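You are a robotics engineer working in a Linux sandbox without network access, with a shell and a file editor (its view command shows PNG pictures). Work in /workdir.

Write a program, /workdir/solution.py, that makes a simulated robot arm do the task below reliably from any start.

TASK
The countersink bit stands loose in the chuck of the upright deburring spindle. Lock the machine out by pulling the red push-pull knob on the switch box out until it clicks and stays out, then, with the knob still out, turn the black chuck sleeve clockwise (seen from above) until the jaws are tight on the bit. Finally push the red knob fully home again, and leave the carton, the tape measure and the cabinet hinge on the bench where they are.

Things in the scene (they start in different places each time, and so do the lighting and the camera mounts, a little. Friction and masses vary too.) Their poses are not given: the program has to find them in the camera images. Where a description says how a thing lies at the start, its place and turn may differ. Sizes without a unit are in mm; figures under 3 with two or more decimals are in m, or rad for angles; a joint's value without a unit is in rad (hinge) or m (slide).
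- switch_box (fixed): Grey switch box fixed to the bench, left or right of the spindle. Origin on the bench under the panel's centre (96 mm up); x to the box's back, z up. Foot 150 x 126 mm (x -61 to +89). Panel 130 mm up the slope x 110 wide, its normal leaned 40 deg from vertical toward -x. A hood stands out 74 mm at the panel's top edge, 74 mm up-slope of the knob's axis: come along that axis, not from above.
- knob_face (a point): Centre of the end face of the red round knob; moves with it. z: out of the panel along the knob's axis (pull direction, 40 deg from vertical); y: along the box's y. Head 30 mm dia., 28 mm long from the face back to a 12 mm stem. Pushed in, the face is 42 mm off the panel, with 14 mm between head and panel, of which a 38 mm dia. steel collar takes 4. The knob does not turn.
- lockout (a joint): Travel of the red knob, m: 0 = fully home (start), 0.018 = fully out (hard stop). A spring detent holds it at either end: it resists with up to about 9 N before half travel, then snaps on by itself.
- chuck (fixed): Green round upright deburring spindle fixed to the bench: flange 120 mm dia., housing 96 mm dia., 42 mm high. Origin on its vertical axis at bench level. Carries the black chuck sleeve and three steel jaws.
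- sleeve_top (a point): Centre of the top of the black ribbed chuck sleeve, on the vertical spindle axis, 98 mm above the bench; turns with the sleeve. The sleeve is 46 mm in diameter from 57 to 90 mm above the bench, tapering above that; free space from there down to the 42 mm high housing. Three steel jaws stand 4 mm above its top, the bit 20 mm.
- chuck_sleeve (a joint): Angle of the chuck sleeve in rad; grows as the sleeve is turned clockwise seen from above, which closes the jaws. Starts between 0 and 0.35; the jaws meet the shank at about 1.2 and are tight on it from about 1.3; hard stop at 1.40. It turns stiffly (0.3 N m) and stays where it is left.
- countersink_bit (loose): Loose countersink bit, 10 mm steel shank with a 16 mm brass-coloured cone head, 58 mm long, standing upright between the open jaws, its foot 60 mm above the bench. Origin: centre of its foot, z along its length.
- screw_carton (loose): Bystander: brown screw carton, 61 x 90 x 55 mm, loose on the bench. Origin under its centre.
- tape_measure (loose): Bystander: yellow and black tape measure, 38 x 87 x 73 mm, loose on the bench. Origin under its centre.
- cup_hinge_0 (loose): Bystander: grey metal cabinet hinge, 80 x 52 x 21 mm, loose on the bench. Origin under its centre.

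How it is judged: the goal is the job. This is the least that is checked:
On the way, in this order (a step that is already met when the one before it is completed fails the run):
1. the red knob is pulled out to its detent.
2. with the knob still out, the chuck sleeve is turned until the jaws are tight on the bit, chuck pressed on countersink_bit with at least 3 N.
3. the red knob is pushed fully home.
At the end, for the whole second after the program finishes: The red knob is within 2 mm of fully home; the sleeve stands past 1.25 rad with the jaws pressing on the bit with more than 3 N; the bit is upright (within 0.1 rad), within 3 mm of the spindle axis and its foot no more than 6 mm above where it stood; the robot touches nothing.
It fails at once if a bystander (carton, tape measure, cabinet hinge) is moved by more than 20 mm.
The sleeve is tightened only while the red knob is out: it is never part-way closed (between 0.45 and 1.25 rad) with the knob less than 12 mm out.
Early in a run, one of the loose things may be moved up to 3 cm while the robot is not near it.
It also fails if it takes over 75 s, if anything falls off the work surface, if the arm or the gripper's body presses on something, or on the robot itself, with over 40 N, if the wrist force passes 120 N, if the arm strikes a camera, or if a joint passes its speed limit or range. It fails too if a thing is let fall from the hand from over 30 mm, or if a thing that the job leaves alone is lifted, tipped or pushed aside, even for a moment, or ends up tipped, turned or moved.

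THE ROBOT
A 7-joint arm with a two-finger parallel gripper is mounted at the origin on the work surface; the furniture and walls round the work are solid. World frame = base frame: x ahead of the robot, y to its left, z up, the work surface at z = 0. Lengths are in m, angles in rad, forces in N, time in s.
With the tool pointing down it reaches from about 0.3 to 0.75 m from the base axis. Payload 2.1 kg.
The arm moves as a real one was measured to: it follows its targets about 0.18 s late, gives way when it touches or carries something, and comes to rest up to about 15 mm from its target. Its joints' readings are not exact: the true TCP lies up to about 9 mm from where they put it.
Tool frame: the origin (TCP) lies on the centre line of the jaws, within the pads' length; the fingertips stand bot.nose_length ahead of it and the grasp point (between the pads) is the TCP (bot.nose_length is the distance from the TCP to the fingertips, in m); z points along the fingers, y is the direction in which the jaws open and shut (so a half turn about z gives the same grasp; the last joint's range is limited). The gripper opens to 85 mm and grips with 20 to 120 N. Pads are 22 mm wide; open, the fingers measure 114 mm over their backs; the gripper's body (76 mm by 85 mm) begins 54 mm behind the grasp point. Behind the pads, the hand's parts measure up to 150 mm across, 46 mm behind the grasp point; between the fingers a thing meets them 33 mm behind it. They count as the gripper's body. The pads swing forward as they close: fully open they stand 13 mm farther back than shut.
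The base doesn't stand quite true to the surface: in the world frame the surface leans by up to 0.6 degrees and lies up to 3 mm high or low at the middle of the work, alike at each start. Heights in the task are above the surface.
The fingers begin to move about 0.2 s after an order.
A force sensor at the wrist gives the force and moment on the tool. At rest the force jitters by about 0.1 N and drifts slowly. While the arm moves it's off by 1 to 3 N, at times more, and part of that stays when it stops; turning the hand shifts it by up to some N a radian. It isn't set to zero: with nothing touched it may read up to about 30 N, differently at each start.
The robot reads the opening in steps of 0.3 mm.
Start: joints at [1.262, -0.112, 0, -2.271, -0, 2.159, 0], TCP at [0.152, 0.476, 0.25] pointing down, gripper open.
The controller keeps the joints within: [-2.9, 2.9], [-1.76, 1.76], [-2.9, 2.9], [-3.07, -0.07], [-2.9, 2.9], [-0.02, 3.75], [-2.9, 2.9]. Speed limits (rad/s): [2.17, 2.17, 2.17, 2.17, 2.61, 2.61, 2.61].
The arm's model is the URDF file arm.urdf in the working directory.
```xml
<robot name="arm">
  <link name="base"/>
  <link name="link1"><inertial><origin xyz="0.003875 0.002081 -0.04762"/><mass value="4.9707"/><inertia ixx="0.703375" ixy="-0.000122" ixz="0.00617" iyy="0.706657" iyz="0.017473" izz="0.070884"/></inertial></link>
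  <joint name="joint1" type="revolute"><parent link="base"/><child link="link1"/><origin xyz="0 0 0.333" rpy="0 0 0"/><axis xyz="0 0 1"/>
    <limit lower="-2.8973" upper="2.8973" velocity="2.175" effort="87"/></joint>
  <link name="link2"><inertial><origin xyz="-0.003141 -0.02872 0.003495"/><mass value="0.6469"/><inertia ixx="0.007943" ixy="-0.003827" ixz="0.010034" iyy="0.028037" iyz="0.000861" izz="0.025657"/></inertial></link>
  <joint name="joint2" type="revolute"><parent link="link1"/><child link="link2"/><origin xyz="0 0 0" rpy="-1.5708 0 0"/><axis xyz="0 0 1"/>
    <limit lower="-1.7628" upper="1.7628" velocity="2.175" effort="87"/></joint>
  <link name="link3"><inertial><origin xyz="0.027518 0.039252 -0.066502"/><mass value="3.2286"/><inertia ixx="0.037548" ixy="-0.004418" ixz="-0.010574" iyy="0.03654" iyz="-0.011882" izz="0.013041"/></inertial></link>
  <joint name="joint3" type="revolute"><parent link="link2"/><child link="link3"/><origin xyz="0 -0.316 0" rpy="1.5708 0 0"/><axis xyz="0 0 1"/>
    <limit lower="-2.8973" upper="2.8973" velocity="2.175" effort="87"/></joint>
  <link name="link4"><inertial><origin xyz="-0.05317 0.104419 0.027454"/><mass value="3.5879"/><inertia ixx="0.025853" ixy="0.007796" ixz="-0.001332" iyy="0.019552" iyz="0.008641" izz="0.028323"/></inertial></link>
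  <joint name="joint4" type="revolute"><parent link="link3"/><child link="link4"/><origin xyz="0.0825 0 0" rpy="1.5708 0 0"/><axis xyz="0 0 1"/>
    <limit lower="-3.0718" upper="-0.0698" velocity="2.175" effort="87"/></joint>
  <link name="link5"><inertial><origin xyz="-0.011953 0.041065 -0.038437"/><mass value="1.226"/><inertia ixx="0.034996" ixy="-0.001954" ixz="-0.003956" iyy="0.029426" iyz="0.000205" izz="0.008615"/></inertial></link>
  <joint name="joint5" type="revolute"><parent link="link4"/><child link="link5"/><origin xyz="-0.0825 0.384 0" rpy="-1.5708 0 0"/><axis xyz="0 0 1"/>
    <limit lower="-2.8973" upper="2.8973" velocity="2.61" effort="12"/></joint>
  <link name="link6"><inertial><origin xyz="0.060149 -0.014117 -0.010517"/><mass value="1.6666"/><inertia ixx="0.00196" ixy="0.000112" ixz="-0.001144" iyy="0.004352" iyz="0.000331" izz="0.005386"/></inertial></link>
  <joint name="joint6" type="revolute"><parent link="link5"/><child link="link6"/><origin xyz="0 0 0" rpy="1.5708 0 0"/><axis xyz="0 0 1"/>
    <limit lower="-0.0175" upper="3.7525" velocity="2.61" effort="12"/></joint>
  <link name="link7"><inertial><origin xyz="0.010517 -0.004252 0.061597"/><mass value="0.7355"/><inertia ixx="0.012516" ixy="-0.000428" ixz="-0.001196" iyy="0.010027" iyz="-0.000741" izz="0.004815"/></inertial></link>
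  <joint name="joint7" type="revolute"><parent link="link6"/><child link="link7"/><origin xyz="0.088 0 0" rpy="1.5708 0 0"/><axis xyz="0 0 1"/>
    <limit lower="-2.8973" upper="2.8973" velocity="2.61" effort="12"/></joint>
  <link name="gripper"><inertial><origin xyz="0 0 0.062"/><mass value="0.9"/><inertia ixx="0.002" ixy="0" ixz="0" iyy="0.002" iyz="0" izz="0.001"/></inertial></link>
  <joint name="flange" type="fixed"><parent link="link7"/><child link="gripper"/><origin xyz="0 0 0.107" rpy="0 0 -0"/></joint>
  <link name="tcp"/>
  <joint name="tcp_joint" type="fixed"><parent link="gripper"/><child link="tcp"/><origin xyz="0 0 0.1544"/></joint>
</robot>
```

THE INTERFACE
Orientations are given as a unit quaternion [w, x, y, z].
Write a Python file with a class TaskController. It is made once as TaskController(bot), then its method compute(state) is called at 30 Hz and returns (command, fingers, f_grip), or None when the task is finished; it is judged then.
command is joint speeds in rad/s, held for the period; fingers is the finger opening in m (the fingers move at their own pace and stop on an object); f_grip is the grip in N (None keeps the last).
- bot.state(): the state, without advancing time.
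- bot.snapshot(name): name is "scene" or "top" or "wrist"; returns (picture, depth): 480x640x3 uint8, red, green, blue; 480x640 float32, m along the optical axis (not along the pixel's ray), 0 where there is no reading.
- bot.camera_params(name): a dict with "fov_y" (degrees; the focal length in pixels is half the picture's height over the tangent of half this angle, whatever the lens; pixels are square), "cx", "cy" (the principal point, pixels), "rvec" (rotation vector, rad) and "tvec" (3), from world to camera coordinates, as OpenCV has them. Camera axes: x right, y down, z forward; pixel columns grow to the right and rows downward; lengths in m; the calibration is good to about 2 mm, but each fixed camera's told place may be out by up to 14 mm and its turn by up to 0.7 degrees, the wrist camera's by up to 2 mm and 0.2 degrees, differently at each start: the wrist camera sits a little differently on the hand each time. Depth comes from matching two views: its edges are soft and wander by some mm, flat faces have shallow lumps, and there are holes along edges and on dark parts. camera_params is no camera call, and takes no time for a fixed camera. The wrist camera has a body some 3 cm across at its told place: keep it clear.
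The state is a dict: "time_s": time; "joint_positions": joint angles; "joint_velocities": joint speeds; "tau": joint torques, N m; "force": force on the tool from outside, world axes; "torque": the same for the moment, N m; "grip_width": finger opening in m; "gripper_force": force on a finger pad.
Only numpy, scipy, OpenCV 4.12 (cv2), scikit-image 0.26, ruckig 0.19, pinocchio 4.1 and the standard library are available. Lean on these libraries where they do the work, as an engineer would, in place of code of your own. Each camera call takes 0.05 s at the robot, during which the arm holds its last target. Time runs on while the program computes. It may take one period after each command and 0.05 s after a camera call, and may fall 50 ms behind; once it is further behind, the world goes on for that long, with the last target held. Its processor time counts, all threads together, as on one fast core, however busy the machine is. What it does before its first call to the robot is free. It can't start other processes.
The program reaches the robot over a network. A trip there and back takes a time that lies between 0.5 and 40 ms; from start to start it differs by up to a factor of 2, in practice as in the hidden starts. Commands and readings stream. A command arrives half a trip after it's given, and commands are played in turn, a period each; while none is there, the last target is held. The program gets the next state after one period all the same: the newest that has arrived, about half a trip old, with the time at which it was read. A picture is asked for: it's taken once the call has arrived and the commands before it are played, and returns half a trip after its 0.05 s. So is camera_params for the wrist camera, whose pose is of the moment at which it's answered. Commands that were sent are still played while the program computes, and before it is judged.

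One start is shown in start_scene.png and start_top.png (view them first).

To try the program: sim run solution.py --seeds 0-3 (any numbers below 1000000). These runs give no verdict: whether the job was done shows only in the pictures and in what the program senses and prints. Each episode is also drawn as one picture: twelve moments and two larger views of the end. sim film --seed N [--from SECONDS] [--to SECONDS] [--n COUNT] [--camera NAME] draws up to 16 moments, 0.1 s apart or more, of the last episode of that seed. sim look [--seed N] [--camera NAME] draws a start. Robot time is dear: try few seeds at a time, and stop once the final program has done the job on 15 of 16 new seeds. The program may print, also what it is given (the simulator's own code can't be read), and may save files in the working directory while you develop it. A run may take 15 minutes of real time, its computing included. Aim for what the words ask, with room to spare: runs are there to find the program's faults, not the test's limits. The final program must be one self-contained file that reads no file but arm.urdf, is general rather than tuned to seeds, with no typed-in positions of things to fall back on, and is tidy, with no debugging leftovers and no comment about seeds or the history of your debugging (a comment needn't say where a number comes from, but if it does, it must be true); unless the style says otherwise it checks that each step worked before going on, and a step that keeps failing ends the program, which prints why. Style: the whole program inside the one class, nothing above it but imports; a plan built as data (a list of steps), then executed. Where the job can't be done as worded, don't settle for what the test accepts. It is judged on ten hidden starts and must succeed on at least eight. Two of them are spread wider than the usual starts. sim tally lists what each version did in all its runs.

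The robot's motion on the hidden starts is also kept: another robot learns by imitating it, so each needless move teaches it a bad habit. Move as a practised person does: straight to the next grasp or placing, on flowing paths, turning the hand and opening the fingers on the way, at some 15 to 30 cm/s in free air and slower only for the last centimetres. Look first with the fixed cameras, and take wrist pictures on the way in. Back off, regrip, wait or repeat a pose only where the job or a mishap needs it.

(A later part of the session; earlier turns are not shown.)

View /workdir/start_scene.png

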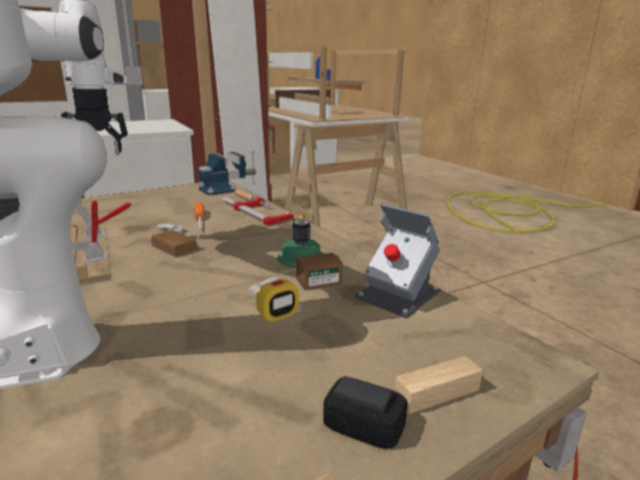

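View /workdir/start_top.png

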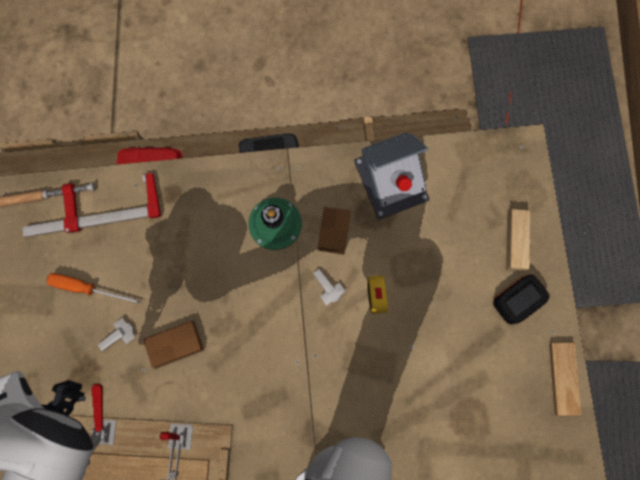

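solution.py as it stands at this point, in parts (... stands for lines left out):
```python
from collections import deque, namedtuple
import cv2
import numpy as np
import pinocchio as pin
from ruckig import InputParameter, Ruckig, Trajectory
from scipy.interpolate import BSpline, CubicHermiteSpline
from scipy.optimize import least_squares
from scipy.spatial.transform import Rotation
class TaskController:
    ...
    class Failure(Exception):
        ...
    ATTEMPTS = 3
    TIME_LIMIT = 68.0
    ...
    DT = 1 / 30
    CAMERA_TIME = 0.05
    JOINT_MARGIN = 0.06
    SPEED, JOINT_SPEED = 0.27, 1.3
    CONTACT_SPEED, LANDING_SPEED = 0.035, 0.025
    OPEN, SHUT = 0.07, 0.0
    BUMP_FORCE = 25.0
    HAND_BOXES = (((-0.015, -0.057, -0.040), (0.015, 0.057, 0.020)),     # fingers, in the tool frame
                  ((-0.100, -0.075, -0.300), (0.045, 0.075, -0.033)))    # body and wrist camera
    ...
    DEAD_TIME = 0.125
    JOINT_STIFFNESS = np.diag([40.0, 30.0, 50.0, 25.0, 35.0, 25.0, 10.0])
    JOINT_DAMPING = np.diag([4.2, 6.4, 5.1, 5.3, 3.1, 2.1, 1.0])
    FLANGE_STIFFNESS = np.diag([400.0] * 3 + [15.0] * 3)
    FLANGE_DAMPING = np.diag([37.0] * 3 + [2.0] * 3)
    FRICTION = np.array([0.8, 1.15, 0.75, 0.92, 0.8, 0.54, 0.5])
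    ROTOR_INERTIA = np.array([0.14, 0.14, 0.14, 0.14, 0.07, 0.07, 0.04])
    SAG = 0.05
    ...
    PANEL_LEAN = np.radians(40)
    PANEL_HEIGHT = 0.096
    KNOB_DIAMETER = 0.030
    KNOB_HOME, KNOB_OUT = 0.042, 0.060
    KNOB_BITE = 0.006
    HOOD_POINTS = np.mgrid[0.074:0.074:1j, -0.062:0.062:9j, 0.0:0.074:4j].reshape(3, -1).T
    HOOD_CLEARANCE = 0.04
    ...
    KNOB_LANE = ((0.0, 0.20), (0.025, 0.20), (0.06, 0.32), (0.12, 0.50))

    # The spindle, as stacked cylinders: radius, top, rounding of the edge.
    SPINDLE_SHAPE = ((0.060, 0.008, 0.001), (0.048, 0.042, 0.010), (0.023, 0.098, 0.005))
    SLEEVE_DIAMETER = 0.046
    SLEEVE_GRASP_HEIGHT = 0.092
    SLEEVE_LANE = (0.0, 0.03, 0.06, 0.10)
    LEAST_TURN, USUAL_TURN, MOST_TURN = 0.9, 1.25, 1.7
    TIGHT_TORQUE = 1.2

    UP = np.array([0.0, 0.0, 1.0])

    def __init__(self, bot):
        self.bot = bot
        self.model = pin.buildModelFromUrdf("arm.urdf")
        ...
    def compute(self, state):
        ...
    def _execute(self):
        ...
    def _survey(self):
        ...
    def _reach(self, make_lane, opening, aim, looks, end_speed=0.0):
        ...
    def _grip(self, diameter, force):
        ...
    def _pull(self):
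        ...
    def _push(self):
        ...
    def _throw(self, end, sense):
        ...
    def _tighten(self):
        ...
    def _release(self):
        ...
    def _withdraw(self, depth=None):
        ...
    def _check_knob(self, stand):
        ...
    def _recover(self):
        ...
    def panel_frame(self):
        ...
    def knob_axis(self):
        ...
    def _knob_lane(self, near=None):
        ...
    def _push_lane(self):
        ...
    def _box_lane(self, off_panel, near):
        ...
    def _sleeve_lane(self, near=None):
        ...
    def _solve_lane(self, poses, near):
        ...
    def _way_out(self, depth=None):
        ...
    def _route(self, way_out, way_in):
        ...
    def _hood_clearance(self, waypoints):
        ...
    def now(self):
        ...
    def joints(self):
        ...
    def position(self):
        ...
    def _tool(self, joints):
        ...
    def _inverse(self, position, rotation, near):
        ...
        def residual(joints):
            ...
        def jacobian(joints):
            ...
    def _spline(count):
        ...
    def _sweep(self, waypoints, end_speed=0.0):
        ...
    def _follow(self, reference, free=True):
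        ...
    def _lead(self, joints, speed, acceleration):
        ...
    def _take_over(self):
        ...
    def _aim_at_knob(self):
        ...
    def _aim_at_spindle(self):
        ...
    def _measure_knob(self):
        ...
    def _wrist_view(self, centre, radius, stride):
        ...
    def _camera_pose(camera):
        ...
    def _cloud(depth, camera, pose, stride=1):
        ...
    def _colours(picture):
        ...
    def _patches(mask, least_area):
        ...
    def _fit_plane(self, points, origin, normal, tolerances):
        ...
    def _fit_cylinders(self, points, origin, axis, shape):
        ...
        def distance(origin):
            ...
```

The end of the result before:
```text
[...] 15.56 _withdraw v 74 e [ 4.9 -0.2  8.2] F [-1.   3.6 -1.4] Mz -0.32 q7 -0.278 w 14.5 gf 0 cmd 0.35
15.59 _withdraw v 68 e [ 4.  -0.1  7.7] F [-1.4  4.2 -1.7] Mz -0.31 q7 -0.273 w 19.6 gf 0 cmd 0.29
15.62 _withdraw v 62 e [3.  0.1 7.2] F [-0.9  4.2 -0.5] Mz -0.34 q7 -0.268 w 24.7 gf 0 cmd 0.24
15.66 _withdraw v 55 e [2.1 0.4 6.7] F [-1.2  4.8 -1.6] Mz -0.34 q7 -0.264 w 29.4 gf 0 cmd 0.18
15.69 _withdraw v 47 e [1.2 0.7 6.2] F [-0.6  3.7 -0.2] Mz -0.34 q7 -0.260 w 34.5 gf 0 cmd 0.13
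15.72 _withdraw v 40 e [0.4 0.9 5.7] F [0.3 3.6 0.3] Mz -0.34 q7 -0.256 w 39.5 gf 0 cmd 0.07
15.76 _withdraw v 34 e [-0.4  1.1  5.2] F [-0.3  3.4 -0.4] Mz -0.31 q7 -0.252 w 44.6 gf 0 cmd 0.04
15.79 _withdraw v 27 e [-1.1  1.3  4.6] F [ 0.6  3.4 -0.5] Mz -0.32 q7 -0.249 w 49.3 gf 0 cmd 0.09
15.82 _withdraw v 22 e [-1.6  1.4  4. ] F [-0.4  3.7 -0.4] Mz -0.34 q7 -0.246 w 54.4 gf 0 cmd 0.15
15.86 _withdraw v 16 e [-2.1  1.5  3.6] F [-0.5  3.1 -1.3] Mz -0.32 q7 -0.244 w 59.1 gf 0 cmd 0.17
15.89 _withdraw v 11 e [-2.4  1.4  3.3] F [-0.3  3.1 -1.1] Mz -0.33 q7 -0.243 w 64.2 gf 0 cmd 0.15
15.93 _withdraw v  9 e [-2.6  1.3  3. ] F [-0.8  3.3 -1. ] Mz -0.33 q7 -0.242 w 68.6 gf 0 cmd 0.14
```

```bash
cd /workdir; sim film --seed 8 --from 8.2 --to 11.5 --n 12 --camera wrist
```

View /workdir/pics/film_16_7.png

```text
picture: /workdir/pics/part_0_8.png
```

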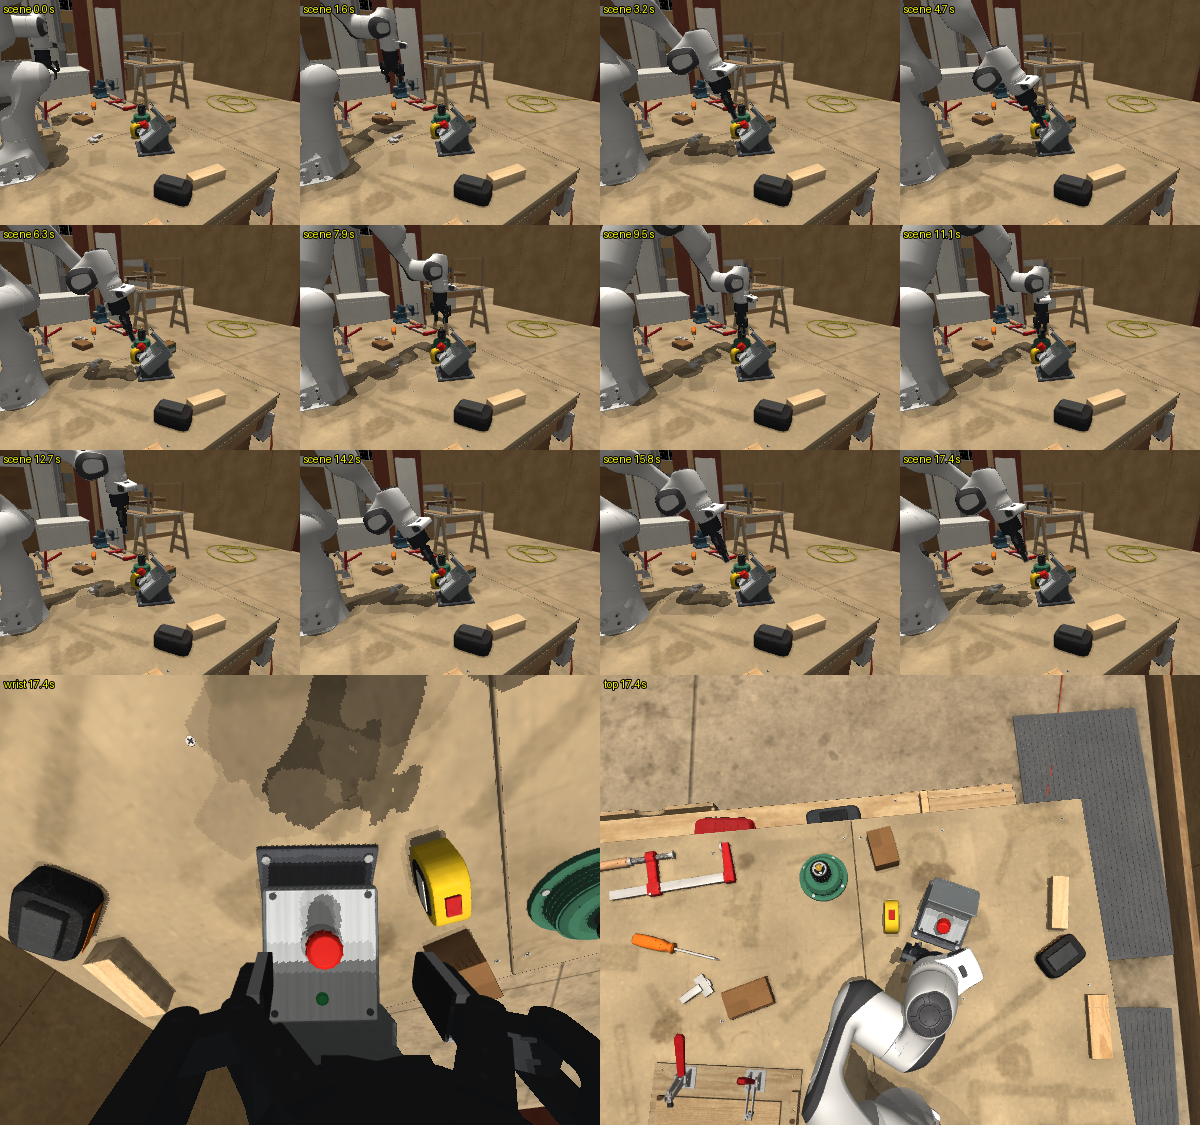

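View /workdir/pics/part_0_8.png

```bash
cd /workdir; sed -i 's/TIGHT_TORQUE = 1.2/TIGHT_TORQUE = 1.3/' solution.py; cat solution.py; awk 'length>110' solution.py
```

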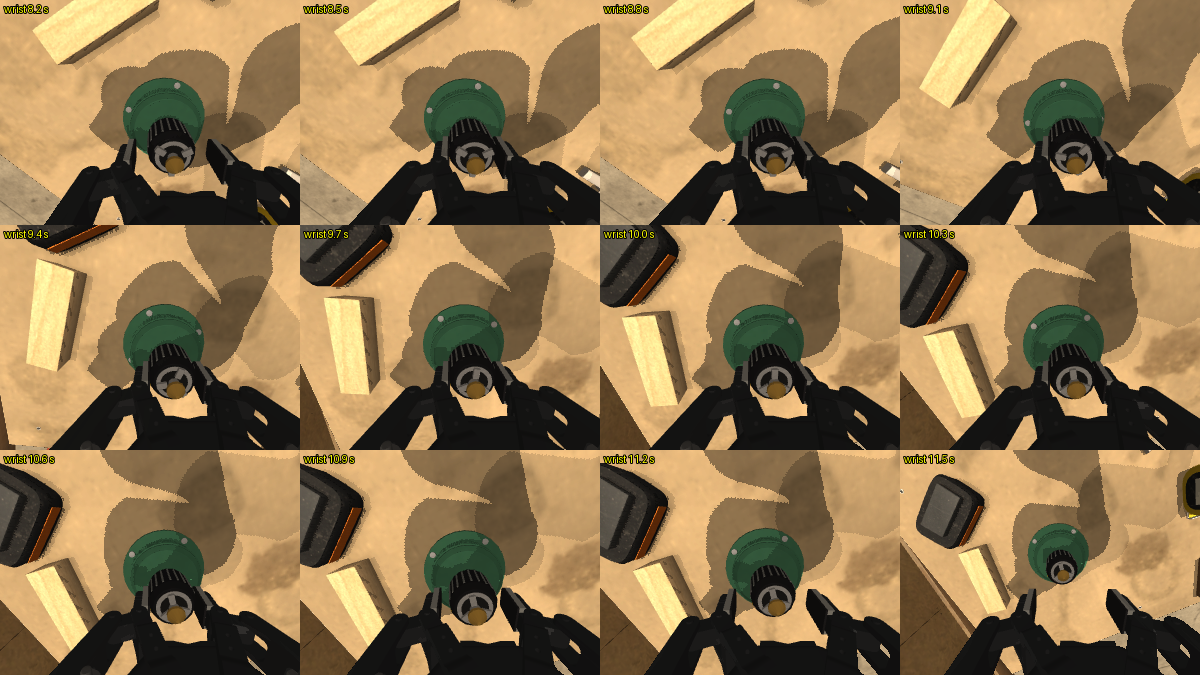

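```text
from collections import deque, namedtuple

import cv2
import numpy as np
import pinocchio as pin
from ruckig import InputParameter, Ruckig, Trajectory
from scipy.interpolate import BSpline, CubicHermiteSpline
from scipy.optimize import least_squares
from scipy.spatial.transform import Rotation


class TaskController:
    """Pull the lockout knob, tighten the chuck, push the knob home.

    The top camera finds the switch box and the spindle; wrist pictures taken on the way in
    correct the aim. The plan is a list of steps, each a list of actions. An action is a generator
    that yields one joint-speed command per period and raises Failure if its check fails.
    """

    class Failure(Exception):
        """An action did not have its effect."""

    Step = namedtuple("Step", "name actions")

    ATTEMPTS = 3
    TIME_LIMIT = 68.0

    # The arm and the hand.
    DT = 1 / 30
    CAMERA_TIME = 0.05
    JOINT_MARGIN = 0.06
    SPEED, JOINT_SPEED = 0.27, 1.3
    CONTACT_SPEED, LANDING_SPEED = 0.035, 0.025
    OPEN, SHUT = 0.07, 0.0
    BUMP_FORCE = 25.0
    HAND_BOXES = (((-0.015, -0.057, -0.040), (0.015, 0.057, 0.020)),     # fingers, in the tool frame
                  ((-0.100, -0.075, -0.300), (0.045, 0.075, -0.033)))    # body and wrist camera

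    # How the arm answers its targets, fitted to logged torques: springs and dampers at the joints
    # and at the flange, against friction, rotor inertia and a share of gravity left uncarried.
    DEAD_TIME = 0.125
    JOINT_STIFFNESS = np.diag([40.0, 30.0, 50.0, 25.0, 35.0, 25.0, 10.0])
    JOINT_DAMPING = np.diag([4.2, 6.4, 5.1, 5.3, 3.1, 2.1, 1.0])
    FLANGE_STIFFNESS = np.diag([400.0] * 3 + [15.0] * 3)
    FLANGE_DAMPING = np.diag([37.0] * 3 + [2.0] * 3)
    FRICTION = np.array([0.8, 1.15, 0.75, 0.92, 0.8, 0.54, 0.5])
    ROTOR_INERTIA = np.array([0.14, 0.14, 0.14, 0.14, 0.07, 0.07, 0.04])
    SAG = 0.05

    # The switch box. The knob's stand is the distance from the panel to its face.
    PANEL_LEAN = np.radians(40)
    PANEL_HEIGHT = 0.096
    KNOB_DIAMETER = 0.030
    KNOB_HOME, KNOB_OUT = 0.042, 0.060
    KNOB_BITE = 0.006
    HOOD_POINTS = np.mgrid[0.074:0.074:1j, -0.062:0.062:9j, 0.0:0.074:4j].reshape(3, -1).T
    HOOD_CLEARANCE = 0.04
    # Distances out along the knob's axis, each with the angle by which the hand stands more
    # upright than that axis: this keeps elbow and wrist inside their ranges at a near box.
    KNOB_LANE = ((0.0, 0.20), (0.025, 0.20), (0.06, 0.32), (0.12, 0.50))

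    # The spindle, as stacked cylinders: radius, top, rounding of the edge.
    SPINDLE_SHAPE = ((0.060, 0.008, 0.001), (0.048, 0.042, 0.010), (0.023, 0.098, 0.005))
    SLEEVE_DIAMETER = 0.046
    SLEEVE_GRASP_HEIGHT = 0.092
    SLEEVE_LANE = (0.0, 0.03, 0.06, 0.10)
    LEAST_TURN, USUAL_TURN, MOST_TURN = 0.9, 1.25, 1.7
    TIGHT_TORQUE = 1.3

    UP = np.array([0.0, 0.0, 1.0])

    def __init__(self, bot):
        self.bot = bot
        self.model = pin.buildModelFromUrdf("arm.urdf")
        self.data = self.model.createData()
        self.tcp, self.flange = self.model.getFrameId("tcp"), self.model.getFrameId("gripper")
        self.bounds = (self.model.lowerPositionLimit + self.JOINT_MARGIN,
                       self.model.upperPositionLimit - self.JOINT_MARGIN)

        self.plan = [
            self.Step("find the switch box and the spindle", [
                (self._survey,),
            ]),
            self.Step("pull the knob out", [
                (self._reach, self._knob_lane, self.OPEN, self._aim_at_knob, (0.13, 0.04)),
                (self._grip, self.KNOB_DIAMETER, 50.0),
                (self._pull,),
                (self._release,),
                (self._check_knob, self.KNOB_OUT),
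            ]),
            self.Step("tighten the chuck", [
                (self._reach, self._sleeve_lane, self.OPEN, self._aim_at_spindle, (0.07,)),
                (self._grip, self.SLEEVE_DIAMETER, 80.0),
                (self._tighten,),
                (self._release,),
            ]),
            self.Step("push the knob home", [
                (self._reach, self._push_lane, self.SHUT, None, (), self.CONTACT_SPEED),
                (self._push,),
                (self._withdraw, 3),
                (self._check_knob, self.KNOB_HOME),
            ]),
        ]

        self.state = bot.state()
        self.target = self.joints.copy()         # the sum of all commands
        self.trim = np.zeros(7)                  # integral correction of the target
        self.calm_from = self.now                # when the last picture's pause has died away
        self._take_over()
        self.fingers, self.grip_force = self.state["grip_width"], None
        self.unloaded = self.state               # wrist force and torque just before contact
        self.lane = []                           # joint waypoints out from the place of work
        self.knob_posture = None                 # the joints with which the knob was reached
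        self.panel = None                        # where the knob's axis meets the panel
        self.box_yaw = None
        self.stand = self.KNOB_HOME
        self.spindle = None                      # the spindle's axis at bench level
        self.turned = 0.0                        # how far the sleeve has been turned
        self.wrist_camera = bot.camera_params("wrist")
        self.hand_eye = self._tool(self.joints).inverse() * self._camera_pose(self.wrist_camera)
        self.commands = self._execute()

    def compute(self, state):
        self.state = state
        if self.now > self.TIME_LIMIT:
            print("Stopped: out of time.")
            return None
        command = next(self.commands, None)
        return None if command is None else (command, self.fingers, self.grip_force)

    def _execute(self):
        for step in self.plan:
            for attempt in range(1, self.ATTEMPTS + 1):
                try:
                    for action, *arguments in step.actions:
                        yield from action(*arguments)
                    break
                except self.Failure as failure:
                    print(f"Attempt {attempt} to {step.name} failed: {failure}.")
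                    yield from self._recover()
            else:
                print(f"Stopped: could not {step.name}.")
                return
        print("Done: the chuck is tight and the knob is home.")

    # ---------------------------------------------------------------- actions

    def _survey(self):
        """Place the box and the spindle roughly, from the top camera."""
        picture, depth = self.bot.snapshot("top")
        camera = self.bot.camera_params("top")
        points = self._cloud(depth, camera, self._camera_pose(camera))
        radius = np.hypot(points[..., 0], points[..., 1])
        ahead = (depth > 0) & (points[..., 0] > 0.22) & (radius > 0.3) & (radius < 0.9)
        bench, normal = self._fit_plane(points[ahead][::20], np.zeros(3), self.UP,
                                        (0.035, 0.015, 0.006))
        points[..., 2] = (points - bench) @ normal
        height = points[..., 2]
        red, green = self._colours(picture)

        # The knob is the red patch at its height that has the hood close by.
        tall = points[ahead & (height > 0.16) & (height < 0.23)]
        for patch in self._patches(red & ahead & (height > 0.095) & (height < 0.16), 30):
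            knob = points[patch].mean(axis=0)
            hood = tall[np.linalg.norm(tall[:, :2] - knob[:2], axis=1) < 0.14]
            if len(hood) > 200:
                break
        else:
            raise self.Failure("no red knob under a hood in sight")
        back = hood.mean(axis=0) - knob
        self.box_yaw = np.arctan2(back[1], back[0])
        self.panel = knob - self.knob_axis * (knob[2] - self.PANEL_HEIGHT) / self.knob_axis[2]

        # The spindle is the green patch that has the sleeve standing on it.
        raised = points[ahead & (height > 0.075) & (height < 0.13)]
        for patch in self._patches(green & ahead & (height < 0.06), 300):
            centre = points[patch].mean(axis=0)
            sleeve = raised[np.linalg.norm(raised[:, :2] - centre[:2], axis=1) < 0.045]
            if len(sleeve) > 30:
                break
        else:
            raise self.Failure("no green spindle in sight")
        self.spindle = np.append(sleeve[:, :2].mean(axis=0), 0.0)
        yield self._follow(self.reference)

    def _reach(self, make_lane, opening, aim, looks, end_speed=0.0):
        """Sweep out of the present lane and into the next in one motion.

        Wrist pictures are taken when the distances in `looks` remain, and `aim` corrects the lane.
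        """
        lane = make_lane()
        way_out = self._way_out()
        wanted = self._route(way_out, lane[::-1])
        self.lane = []
        easing, waypoints = wanted.copy(), wanted.copy()
        looks, aimed = list(looks), aim is None
        start, force = self.position, self.state["force"]

        for weights, remaining in self._sweep(wanted, end_speed):
            easing += 0.3 * (wanted - easing)
            waypoints += 0.3 * (easing - waypoints)
            if len(way_out) < 2 or np.linalg.norm(self.position - start) > 0.06:
                self.fingers = opening
            if remaining < 0.1:
                self.lane = lane
            yield self._follow(weights @ waypoints)
            if np.linalg.norm(self.state["force"] - force) > self.BUMP_FORCE:
                raise self.Failure("the hand met something on the way")
            if looks and remaining < looks[0]:
                looks.pop(0)
                try:
                    aim()
                except self.Failure:
                    if not aimed and remaining < 0.055:
                        raise
                    if not aimed:
                        looks.insert(0, remaining - 0.02)
                else:
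                    aimed = True
                    lane = make_lane(lane[0])
                    wanted[-len(lane):] = lane[::-1]

    def _grip(self, diameter, force):
        """Close on a round thing as the hand arrives, and check its size."""
        goal = self._tool(self.lane[0]).translation
        deadline = self.now + 1.5
        while np.linalg.norm(self.position - goal) > 0.006 and self.now < deadline:
            yield self._follow(self.lane[0])
        if np.linalg.norm(self.position - goal) > 0.010:
            raise self.Failure("the hand did not arrive")
        self.unloaded = self.state
        self.fingers, self.grip_force = self.SHUT, force
        deadline = self.now + 2.0
        while self.state["gripper_force"] < 0.6 * force and self.now < deadline:
            touching = self.state["grip_width"] < diameter + 0.006
            yield self._follow(self.lane[0], free=not touching)
        width = self.state["grip_width"]
        if abs(width - diameter) > 0.005:
            raise self.Failure(f"the fingers closed to {width * 1000:.0f} mm")

    def _pull(self):
        """Draw the gripped knob out to its stop."""
        axis = self.knob_axis
        yield from self._throw(self.position + (self.KNOB_OUT - self.stand) * axis, 1.0)

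    def _push(self):
        """Press the knob home with the shut fingertips."""
        self.unloaded = self.state
        yield from self._throw(self.panel + (self.KNOB_HOME + self.bot.nose_length) * self.knob_axis, -1.0)

    def _throw(self, end, sense):
        """Move the knob through its detent, outward (+1) or inward (-1), until it rests on its stop.

        Once the detent gives way the arm eases off, so that the knob lands softly.
        """
        direction = sense * self.knob_axis
        inner, outer = self.lane[:2]
        per_metre = sense * (outer - inner) / np.linalg.norm(
            self._tool(outer).translation - self._tool(inner).translation)
        speed, deadline = self.CONTACT_SPEED, self.now + 3.0
        while self.now < deadline:
            yield self._follow(self.reference + speed * self.DT * per_metre, free=False)
            left = (end - self.position) @ direction
            load = (self.unloaded["force"] - self.state["force"]) @ direction
            if (left < 0.004 and load > 4.0) or load > self.BUMP_FORCE:
                return
            if left < -0.008:
                raise self.Failure("the fingers lost the knob")
            if left < 0.011 and speed == self.CONTACT_SPEED:
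                self._take_over()
                speed = self.LANDING_SPEED
        raise self.Failure("the knob did not reach its stop")

    def _tighten(self):
        """Turn the sleeve clockwise until it resists far more than it does when running free."""
        start = self.joints[6]
        speed = turn = load = 0.0
        deadline = self.now + 5.0
        while load < self.TIGHT_TORQUE and turn < self.MOST_TURN and self.now < deadline:
            wanted = 1.2 if self.turned + turn < self.LEAST_TURN - 0.35 else 0.45
            speed += np.clip(wanted - speed, -0.1, 0.2)
            yield self._follow(self.reference + speed * self.DT * np.eye(7)[6], free=False)
            turn = self.joints[6] - start
            load = (self.state["torque"] - self.unloaded["torque"]) @ self.UP
        self.turned += turn
        self.lane = [np.append(joints[:6], self.joints[6]) for joints in self.lane]
        if load < self.TIGHT_TORQUE:
            raise self.Failure("the sleeve never came tight")
        if self.turned < self.LEAST_TURN:
            raise self.Failure(f"the sleeve stuck after {self.turned:.2f} rad")

    def _release(self):
        """Open the fingers, taking the strain out of the arm meanwhile."""
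        self.fingers = self.OPEN
        loose = min(self.state["grip_width"] + 0.003, self.OPEN - 0.002)
        deadline = self.now + 1.5
        self._take_over()
        while self.state["grip_width"] < loose and self.now < deadline:
            yield self._follow(self.reference, free=False)

    def _withdraw(self, depth=None):
        """Back out along the lane, or its first `depth` waypoints, opening the hand on the way."""
        self._take_over()
        way_out = np.array(self._way_out(depth))
        self.lane = []
        if len(way_out) > 1:
            for weights, remaining in self._sweep(way_out):
                if remaining < 0.06:
                    self.fingers = self.OPEN
                yield self._follow(weights @ way_out)
        for _ in range(round(self.DEAD_TIME / self.DT)):
            yield self._follow(self.reference)

    def _check_knob(self, stand):
        """Measure how far the knob stands off the panel."""
        self.stand = self._measure_knob()[2]
        if abs(self.stand - stand) > 0.003:
            raise self.Failure(f"the knob stands {self.stand * 1000:.0f} mm off the panel")
        yield self._follow(self.reference)

    def _recover(self):
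        """Let go and back off, ready for another attempt."""
        if self.fingers == self.SHUT and self.state["grip_width"] > 0.005:
            yield from self._release()
< truncated lines 325-336 >
...  return self.panel_frame.apply(self.UP)

    def _knob_lane(self, near=None):
        return self._box_lane(self.stand - self.KNOB_BITE, near)

    def _push_lane(self):
        return self._box_lane(self.stand + self.bot.nose_length + 0.004, self.knob_posture)

    def _box_lane(self, off_panel, near):
        axis = self.knob_axis
        lane = self._solve_lane([(self.panel + (off_panel + out) * axis, self.box_yaw,
                                  self.PANEL_LEAN - upright) for out, upright in self.KNOB_LANE], near)
        self.knob_posture = lane[0]
        return lane

    def _sleeve_lane(self, near=None):
        """Come straight down, with the hand wound back by half of the turn to be made."""
        yaw = self.box_yaw + self.USUAL_TURN / 2
        return self._solve_lane([(self.spindle + (self.SLEEVE_GRASP_HEIGHT + out) * self.UP, yaw, 0.0)
                                 for out in self.SLEEVE_LANE], near)

    def _solve_lane(self, poses, near):
        """Joint waypoints for poses given as (position, yaw, forward lean of the hand)."""
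        if near is None:
            position, yaw, _ = poses[0]
            bearing = np.arctan2(position[1], position[0])
            near = np.array([bearing, 0.1, 0.0, -2.3, 0.0, 2.5, bearing - yaw])
        lane = []
        for position, yaw, lean in poses:
            rotation = Rotation.from_euler("ZYX", [yaw, -lean, np.pi]).as_matrix()
            near = self._inverse(position, rotation, near)
            lane.append(near)
        return lane

    def _way_out(self, depth=None):
        """The reference, then those waypoints of the present lane that lie farther out."""
        way = [self.reference] + self.lane[:depth]
        places = np.array([self._tool(q).translation for q in way])
        to_go = np.linalg.norm(places - places[-1], axis=1)
        return way[:1] + [q for q, rest in zip(way[1:], to_go[1:]) if rest < to_go[0] - 0.003]

    def _route(self, way_out, way_in):
        """Join two lanes, arching the crossing between them no higher than the hood demands."""
        ends = np.array([way_out[-1], way_in[0]])
        places = np.array([self._tool(q).translation for q in ends])
        span = np.linalg.norm(places[1] - places[0])
        if span < 0.05:
            return np.array(way_out[:1] + way_in)
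        at_box = np.argmin(np.linalg.norm(places - self.panel, axis=1))
        beside_box = ends[at_box] + min(0.5, 0.12 / span) * (ends[1 - at_box] - ends[at_box])
        via = self._tool(beside_box)
        for lift in np.arange(0.0, 0.17, 0.02):
            arch = self._inverse(via.translation + lift * self.UP, via.rotation, beside_box)
            waypoints = np.array(way_out + [arch] + way_in)
            if self._hood_clearance(waypoints) > self.HOOD_CLEARANCE:
                return waypoints
        raise self.Failure("no way past the hood")

    def _hood_clearance(self, waypoints):
        """Least gap between hand and hood on the part of a path that is off the knob's axis."""
        frame = self.panel_frame
        hood = frame.apply(self.HOOD_POINTS) + self.panel
        tools = np.array([self._tool(q).homogeneous for q in
                          self._spline(len(waypoints))(np.linspace(0, 1, 50)) @ waypoints])
        off_axis = np.linalg.norm(frame.inv().apply(tools[:, :3, 3] - self.panel)[:, :2], axis=1)
        tools = tools[off_axis > 0.025]
        local = (hood - tools[:, None, :3, 3]) @ tools[:, :3, :3]
        return min(np.linalg.norm(local - np.clip(local, low, high), axis=2).min(initial=np.inf)
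                   for low, high in self.HAND_BOXES)

    # ---------------------------------------------------------------- motion

    @property
    def now(self):
        return self.state["time_s"]

    @property
    def joints(self):
        return np.asarray(self.state["joint_positions"])

    @property
    def position(self):
        return self._tool(self.joints).translation

    def _tool(self, joints):
        pin.framesForwardKinematics(self.model, self.data, joints)
        return self.data.oMf[self.tcp].copy()

    def _inverse(self, position, rotation, near):
        """The joints, within their ranges and close to `near`, that give the tool this pose."""
        scale = np.array([2000.0] * 3 + [50.0] * 3)

        def residual(joints):
            tool = self._tool(joints)
            error = np.r_[tool.translation - position, pin.log3(tool.rotation @ rotation.T)]
            return np.r_[scale * error, joints - near]

        def jacobian(joints):
            motion = pin.computeFrameJacobian(self.model, self.data, joints, self.tcp,
                                              pin.LOCAL_WORLD_ALIGNED)
            return np.vstack([scale[:, None] * motion, np.eye(7)])

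        fit = least_squares(residual, np.clip(near, *self.bounds), jacobian, self.bounds,
                            ftol=1e-3, max_nfev=60)
        if np.linalg.norm(fit.fun[:3]) > 0.003 * scale[0]:
            raise self.Failure("the work is out of reach")
        return fit.x

    @staticmethod
    def _spline(count):
        """The weights of `count` waypoints along a clamped B-spline, as a function on [0, 1]."""
        degree = min(3, count - 1)
        knots = np.r_[[0.0] * degree, np.linspace(0, 1, count - degree + 1), [1.0] * degree]
        return BSpline(knots, np.eye(count), degree)

    def _sweep(self, waypoints, end_speed=0.0):
        """Time a B-spline through joint space; yield the waypoints' weights and the way left."""
        basis = self._spline(len(waypoints))
        grid = np.linspace(0, 1, 120)
        joints = basis(grid) @ waypoints
        places = np.array([self._tool(q).translation for q in joints])
        steps = np.maximum(np.linalg.norm(np.diff(places, axis=0), axis=1),
                           np.abs(np.diff(joints, axis=0)).max(axis=1) * self.SPEED / self.JOINT_SPEED)
        along = np.r_[0.0, np.cumsum(steps)]

        move, timing = InputParameter(1), Trajectory(1)
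        move.target_position, move.target_velocity = [along[-1]], [end_speed]
        move.max_velocity, move.max_jerk = [self.SPEED], [8.0]
        move.max_acceleration, move.min_acceleration = [0.8], [-0.35]
        Ruckig(1).calculate(move, timing)
        for time in np.arange(self.DT, timing.duration, self.DT):
            done = timing.at_time(time)[0][0]
            yield basis(np.interp(done, along, grid)), along[-1] - done

    def _follow(self, reference, free=True):
        """The command that carries the arm along the reference.

        In free air the remaining error is integrated away; in contact the arm is left compliant.
        """
        self.reference = reference
        for stage in self.smoothing:
            stage += 0.55 * (reference - stage)
            reference = stage
        self.history.append((self.now, reference.copy()))
        times, path = map(np.array, zip(*self.history))
        speed = (path[-1] - path[-2]) / self.DT
        acceleration = (path[-1] - 2 * path[-2] + path[-3]) / self.DT ** 2
        if free and self.now > self.calm_from:
            due = np.array([np.interp(self.now - self.DEAD_TIME, times, q) for q in path.T])
            self.trim = np.clip(self.trim + 2.0 * self.DT * (due - self.joints), -0.04, 0.04)
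        self.strain *= 0.75
        lead = self._lead(reference, speed, acceleration)
        target = np.clip(reference + lead + self.trim + self.strain,
                         self.model.lowerPositionLimit + 0.02, self.model.upperPositionLimit - 0.02)
        limit = 0.85 * self.model.velocityLimit
        command = np.clip((target - self.target) / self.DT, -limit, limit)
        self.target = self.target + command * self.DT
        return command

    def _lead(self, joints, speed, acceleration):
        """How far the target must run ahead for the arm's springs to drive this motion."""
        flange = pin.computeFrameJacobian(self.model, self.data, joints, self.flange,
                                          pin.LOCAL_WORLD_ALIGNED)
        gravity = pin.computeGeneralizedGravity(self.model, self.data, joints).copy()
        torque = (pin.rnea(self.model, self.data, joints, speed, acceleration) - (1 - self.SAG) * gravity
                  + self.ROTOR_INERTIA * acceleration + self.FRICTION * np.tanh(speed / 0.04)
                  + (self.JOINT_DAMPING + flange.T @ self.FLANGE_DAMPING @ flange) @ speed)
        return np.linalg.solve(self.JOINT_STIFFNESS + flange.T @ self.FLANGE_STIFFNESS @ flange, torque)

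    def _take_over(self):
        """Restart the reference where the arm is; what strain is in the target then fades."""
        self.reference = self.joints.copy()
        self.smoothing = np.tile(self.reference, (3, 1))
        self.history = deque([(self.now, self.reference)] * 2, maxlen=8)
        rest = np.zeros(7)
        self.strain = self.target - self.reference - self._lead(self.reference, rest, rest) - self.trim

    # ---------------------------------------------------------------- vision

    def _aim_at_knob(self):
        panel, normal, self.stand = self._measure_knob()
        self.spindle = self.spindle + panel - self.panel    # the top camera's error is common to both
        self.panel, self.box_yaw = panel, np.arctan2(-normal[1], -normal[0])

    def _aim_at_spindle(self):
        points, _, green = self._wrist_view(self.spindle + 0.05 * self.UP, 0.10, 3)
        offset = points - self.spindle
        spread = np.hypot(offset[:, 0], offset[:, 1])
        sleeve = (spread < 0.05) & (offset[:, 2] > 0.08) & (offset[:, 2] < 0.11)
        if sleeve.sum() < 30 or green.sum() < 100:
            raise self.Failure("the wrist camera does not see the spindle")
        guess = np.append(np.median(points[sleeve, :2], axis=0), self.spindle[2])
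        body = green | ((spread < 0.05) & (offset[:, 2] > 0.05) & (offset[:, 2] < 0.11))
        self.spindle = self._fit_cylinders(points[body], guess, self.UP, self.SPINDLE_SHAPE)

    def _measure_knob(self):
        """Where the knob's axis meets the panel, the panel's normal, and the knob's stand."""
        normal = self.knob_axis
        points, red, _ = self._wrist_view(self.panel + 0.03 * normal, 0.08, 2)
        head = points[red & ((points - self.panel) @ normal > -0.005)]
        if len(head) < 80:
            raise self.Failure("the wrist camera does not see the knob")
        centre = np.median(head, axis=0)
        offset = points - centre
        level = offset @ normal
        spread = np.linalg.norm(np.cross(offset, normal), axis=1)
        ring = (spread > 0.024) & (spread < 0.048) & (level < -0.025) & (level > -0.075)
        if ring.sum() < 200:
            raise self.Failure("the wrist camera does not see the panel")
        on_panel, normal = self._fit_plane(points[ring], centre + np.median(level[ring]) * normal,
                                           normal, (0.010, 0.004, 0.002))
        if abs(np.arccos(normal[2]) - self.PANEL_LEAN) > 0.08:
            raise self.Failure("the surface round the knob is not the panel")
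        face = self._fit_cylinders(head, centre, normal, [(self.KNOB_DIAMETER / 2, 0.0, 0.003)])
        stand = (face - on_panel) @ normal
        return face - stand * normal, normal, stand

    def _wrist_view(self, centre, radius, stride):
        """Points within a ball as the wrist camera sees them, and which are red and green."""
        before = self.state
        picture, depth = self.bot.snapshot("wrist")
        after = self.bot.state()
        self.calm_from = after["time_s"] + 0.4
        motion = CubicHermiteSpline(*([s[key] for s in (before, after)] for key in
                                      ("time_s", "joint_positions", "joint_velocities")))
        pose = self._tool(motion(after["time_s"] - self.CAMERA_TIME)) * self.hand_eye
        points = self._cloud(depth, self.wrist_camera, pose, stride)
        keep = (depth[::stride, ::stride] > 0) & (np.linalg.norm(points - centre, axis=2) < radius)
        red, green = self._colours(np.ascontiguousarray(picture[::stride, ::stride]))
        return points[keep], red[keep], green[keep]

    @staticmethod
    def _camera_pose(camera):
        return pin.SE3(Rotation.from_rotvec(camera["rvec"]).as_matrix(),
                       np.asarray(camera["tvec"], float)).inverse()

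    @staticmethod
    def _cloud(depth, camera, pose, stride=1):
        rows, columns = np.ogrid[:depth.shape[0]:stride, :depth.shape[1]:stride]
        focal = depth.shape[0] / 2 / np.tan(np.radians(camera["fov_y"]) / 2)
        z = depth[::stride, ::stride]
        local = np.stack([(columns - camera["cx"]) / focal * z, (rows - camera["cy"]) / focal * z, z], -1)
        return local @ pose.rotation.T + pose.translation

    @staticmethod
    def _colours(picture):
        hue, saturation, value = cv2.split(cv2.cvtColor(picture, cv2.COLOR_RGB2HSV))
        red = ((hue < 8) | (hue > 168)) & (saturation > 130) & (value > 30)
        green = (hue > 50) & (hue < 95) & (saturation > 60) & (value > 20)
        return red, green

    @staticmethod
    def _patches(mask, least_area):
        """The mask's connected patches, largest first."""
        _, labels, stats, _ = cv2.connectedComponentsWithStats(mask.astype(np.uint8))
        areas = stats[1:, cv2.CC_STAT_AREA]
        return (labels == i + 1 for i in np.argsort(-areas) if areas[i] >= least_area)

    def _fit_plane(self, points, origin, normal, tolerances):
        """Refit a plane to the points within ever narrower bands of it."""
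        for tolerance in tolerances:
            inside = points[np.abs((points - origin) @ normal) < tolerance]
            if len(inside) < 100:
                raise self.Failure("no flat surface where one should be")
            origin = inside.mean(axis=0)
            fitted = np.linalg.eigh(np.cov(inside.T))[1][:, 0]
            normal = fitted * np.sign(fitted @ normal)
        return origin, normal

    def _fit_cylinders(self, points, origin, axis, shape):
        """The origin that lays a stack of cylinders with a known axis on the points."""
        points = points[::max(1, len(points) // 600)]

        def distance(origin):
            height = (points - origin) @ axis
            spread = np.linalg.norm(points - origin - np.outer(height, axis), axis=1)
            gaps = []
            for radius, top, rounding in shape:
                out, up = spread - radius + rounding, height - top + rounding
                gaps.append(np.hypot(np.maximum(out, 0), np.maximum(up, 0))
                            + np.minimum(np.maximum(out, up), 0) - rounding)
            return np.min(gaps, axis=0)

        for loss in ("soft_l1", "cauchy"):
            fit = least_squares(distance, origin, loss=loss, f_scale=0.001, x_scale=0.01,
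                                ftol=1e-3, max_nfev=15)
            origin = fit.x
        if np.median(np.abs(fit.fun)) > 0.003:
            raise self.Failure("what the wrist camera sees has the wrong shape")
        return origin
```

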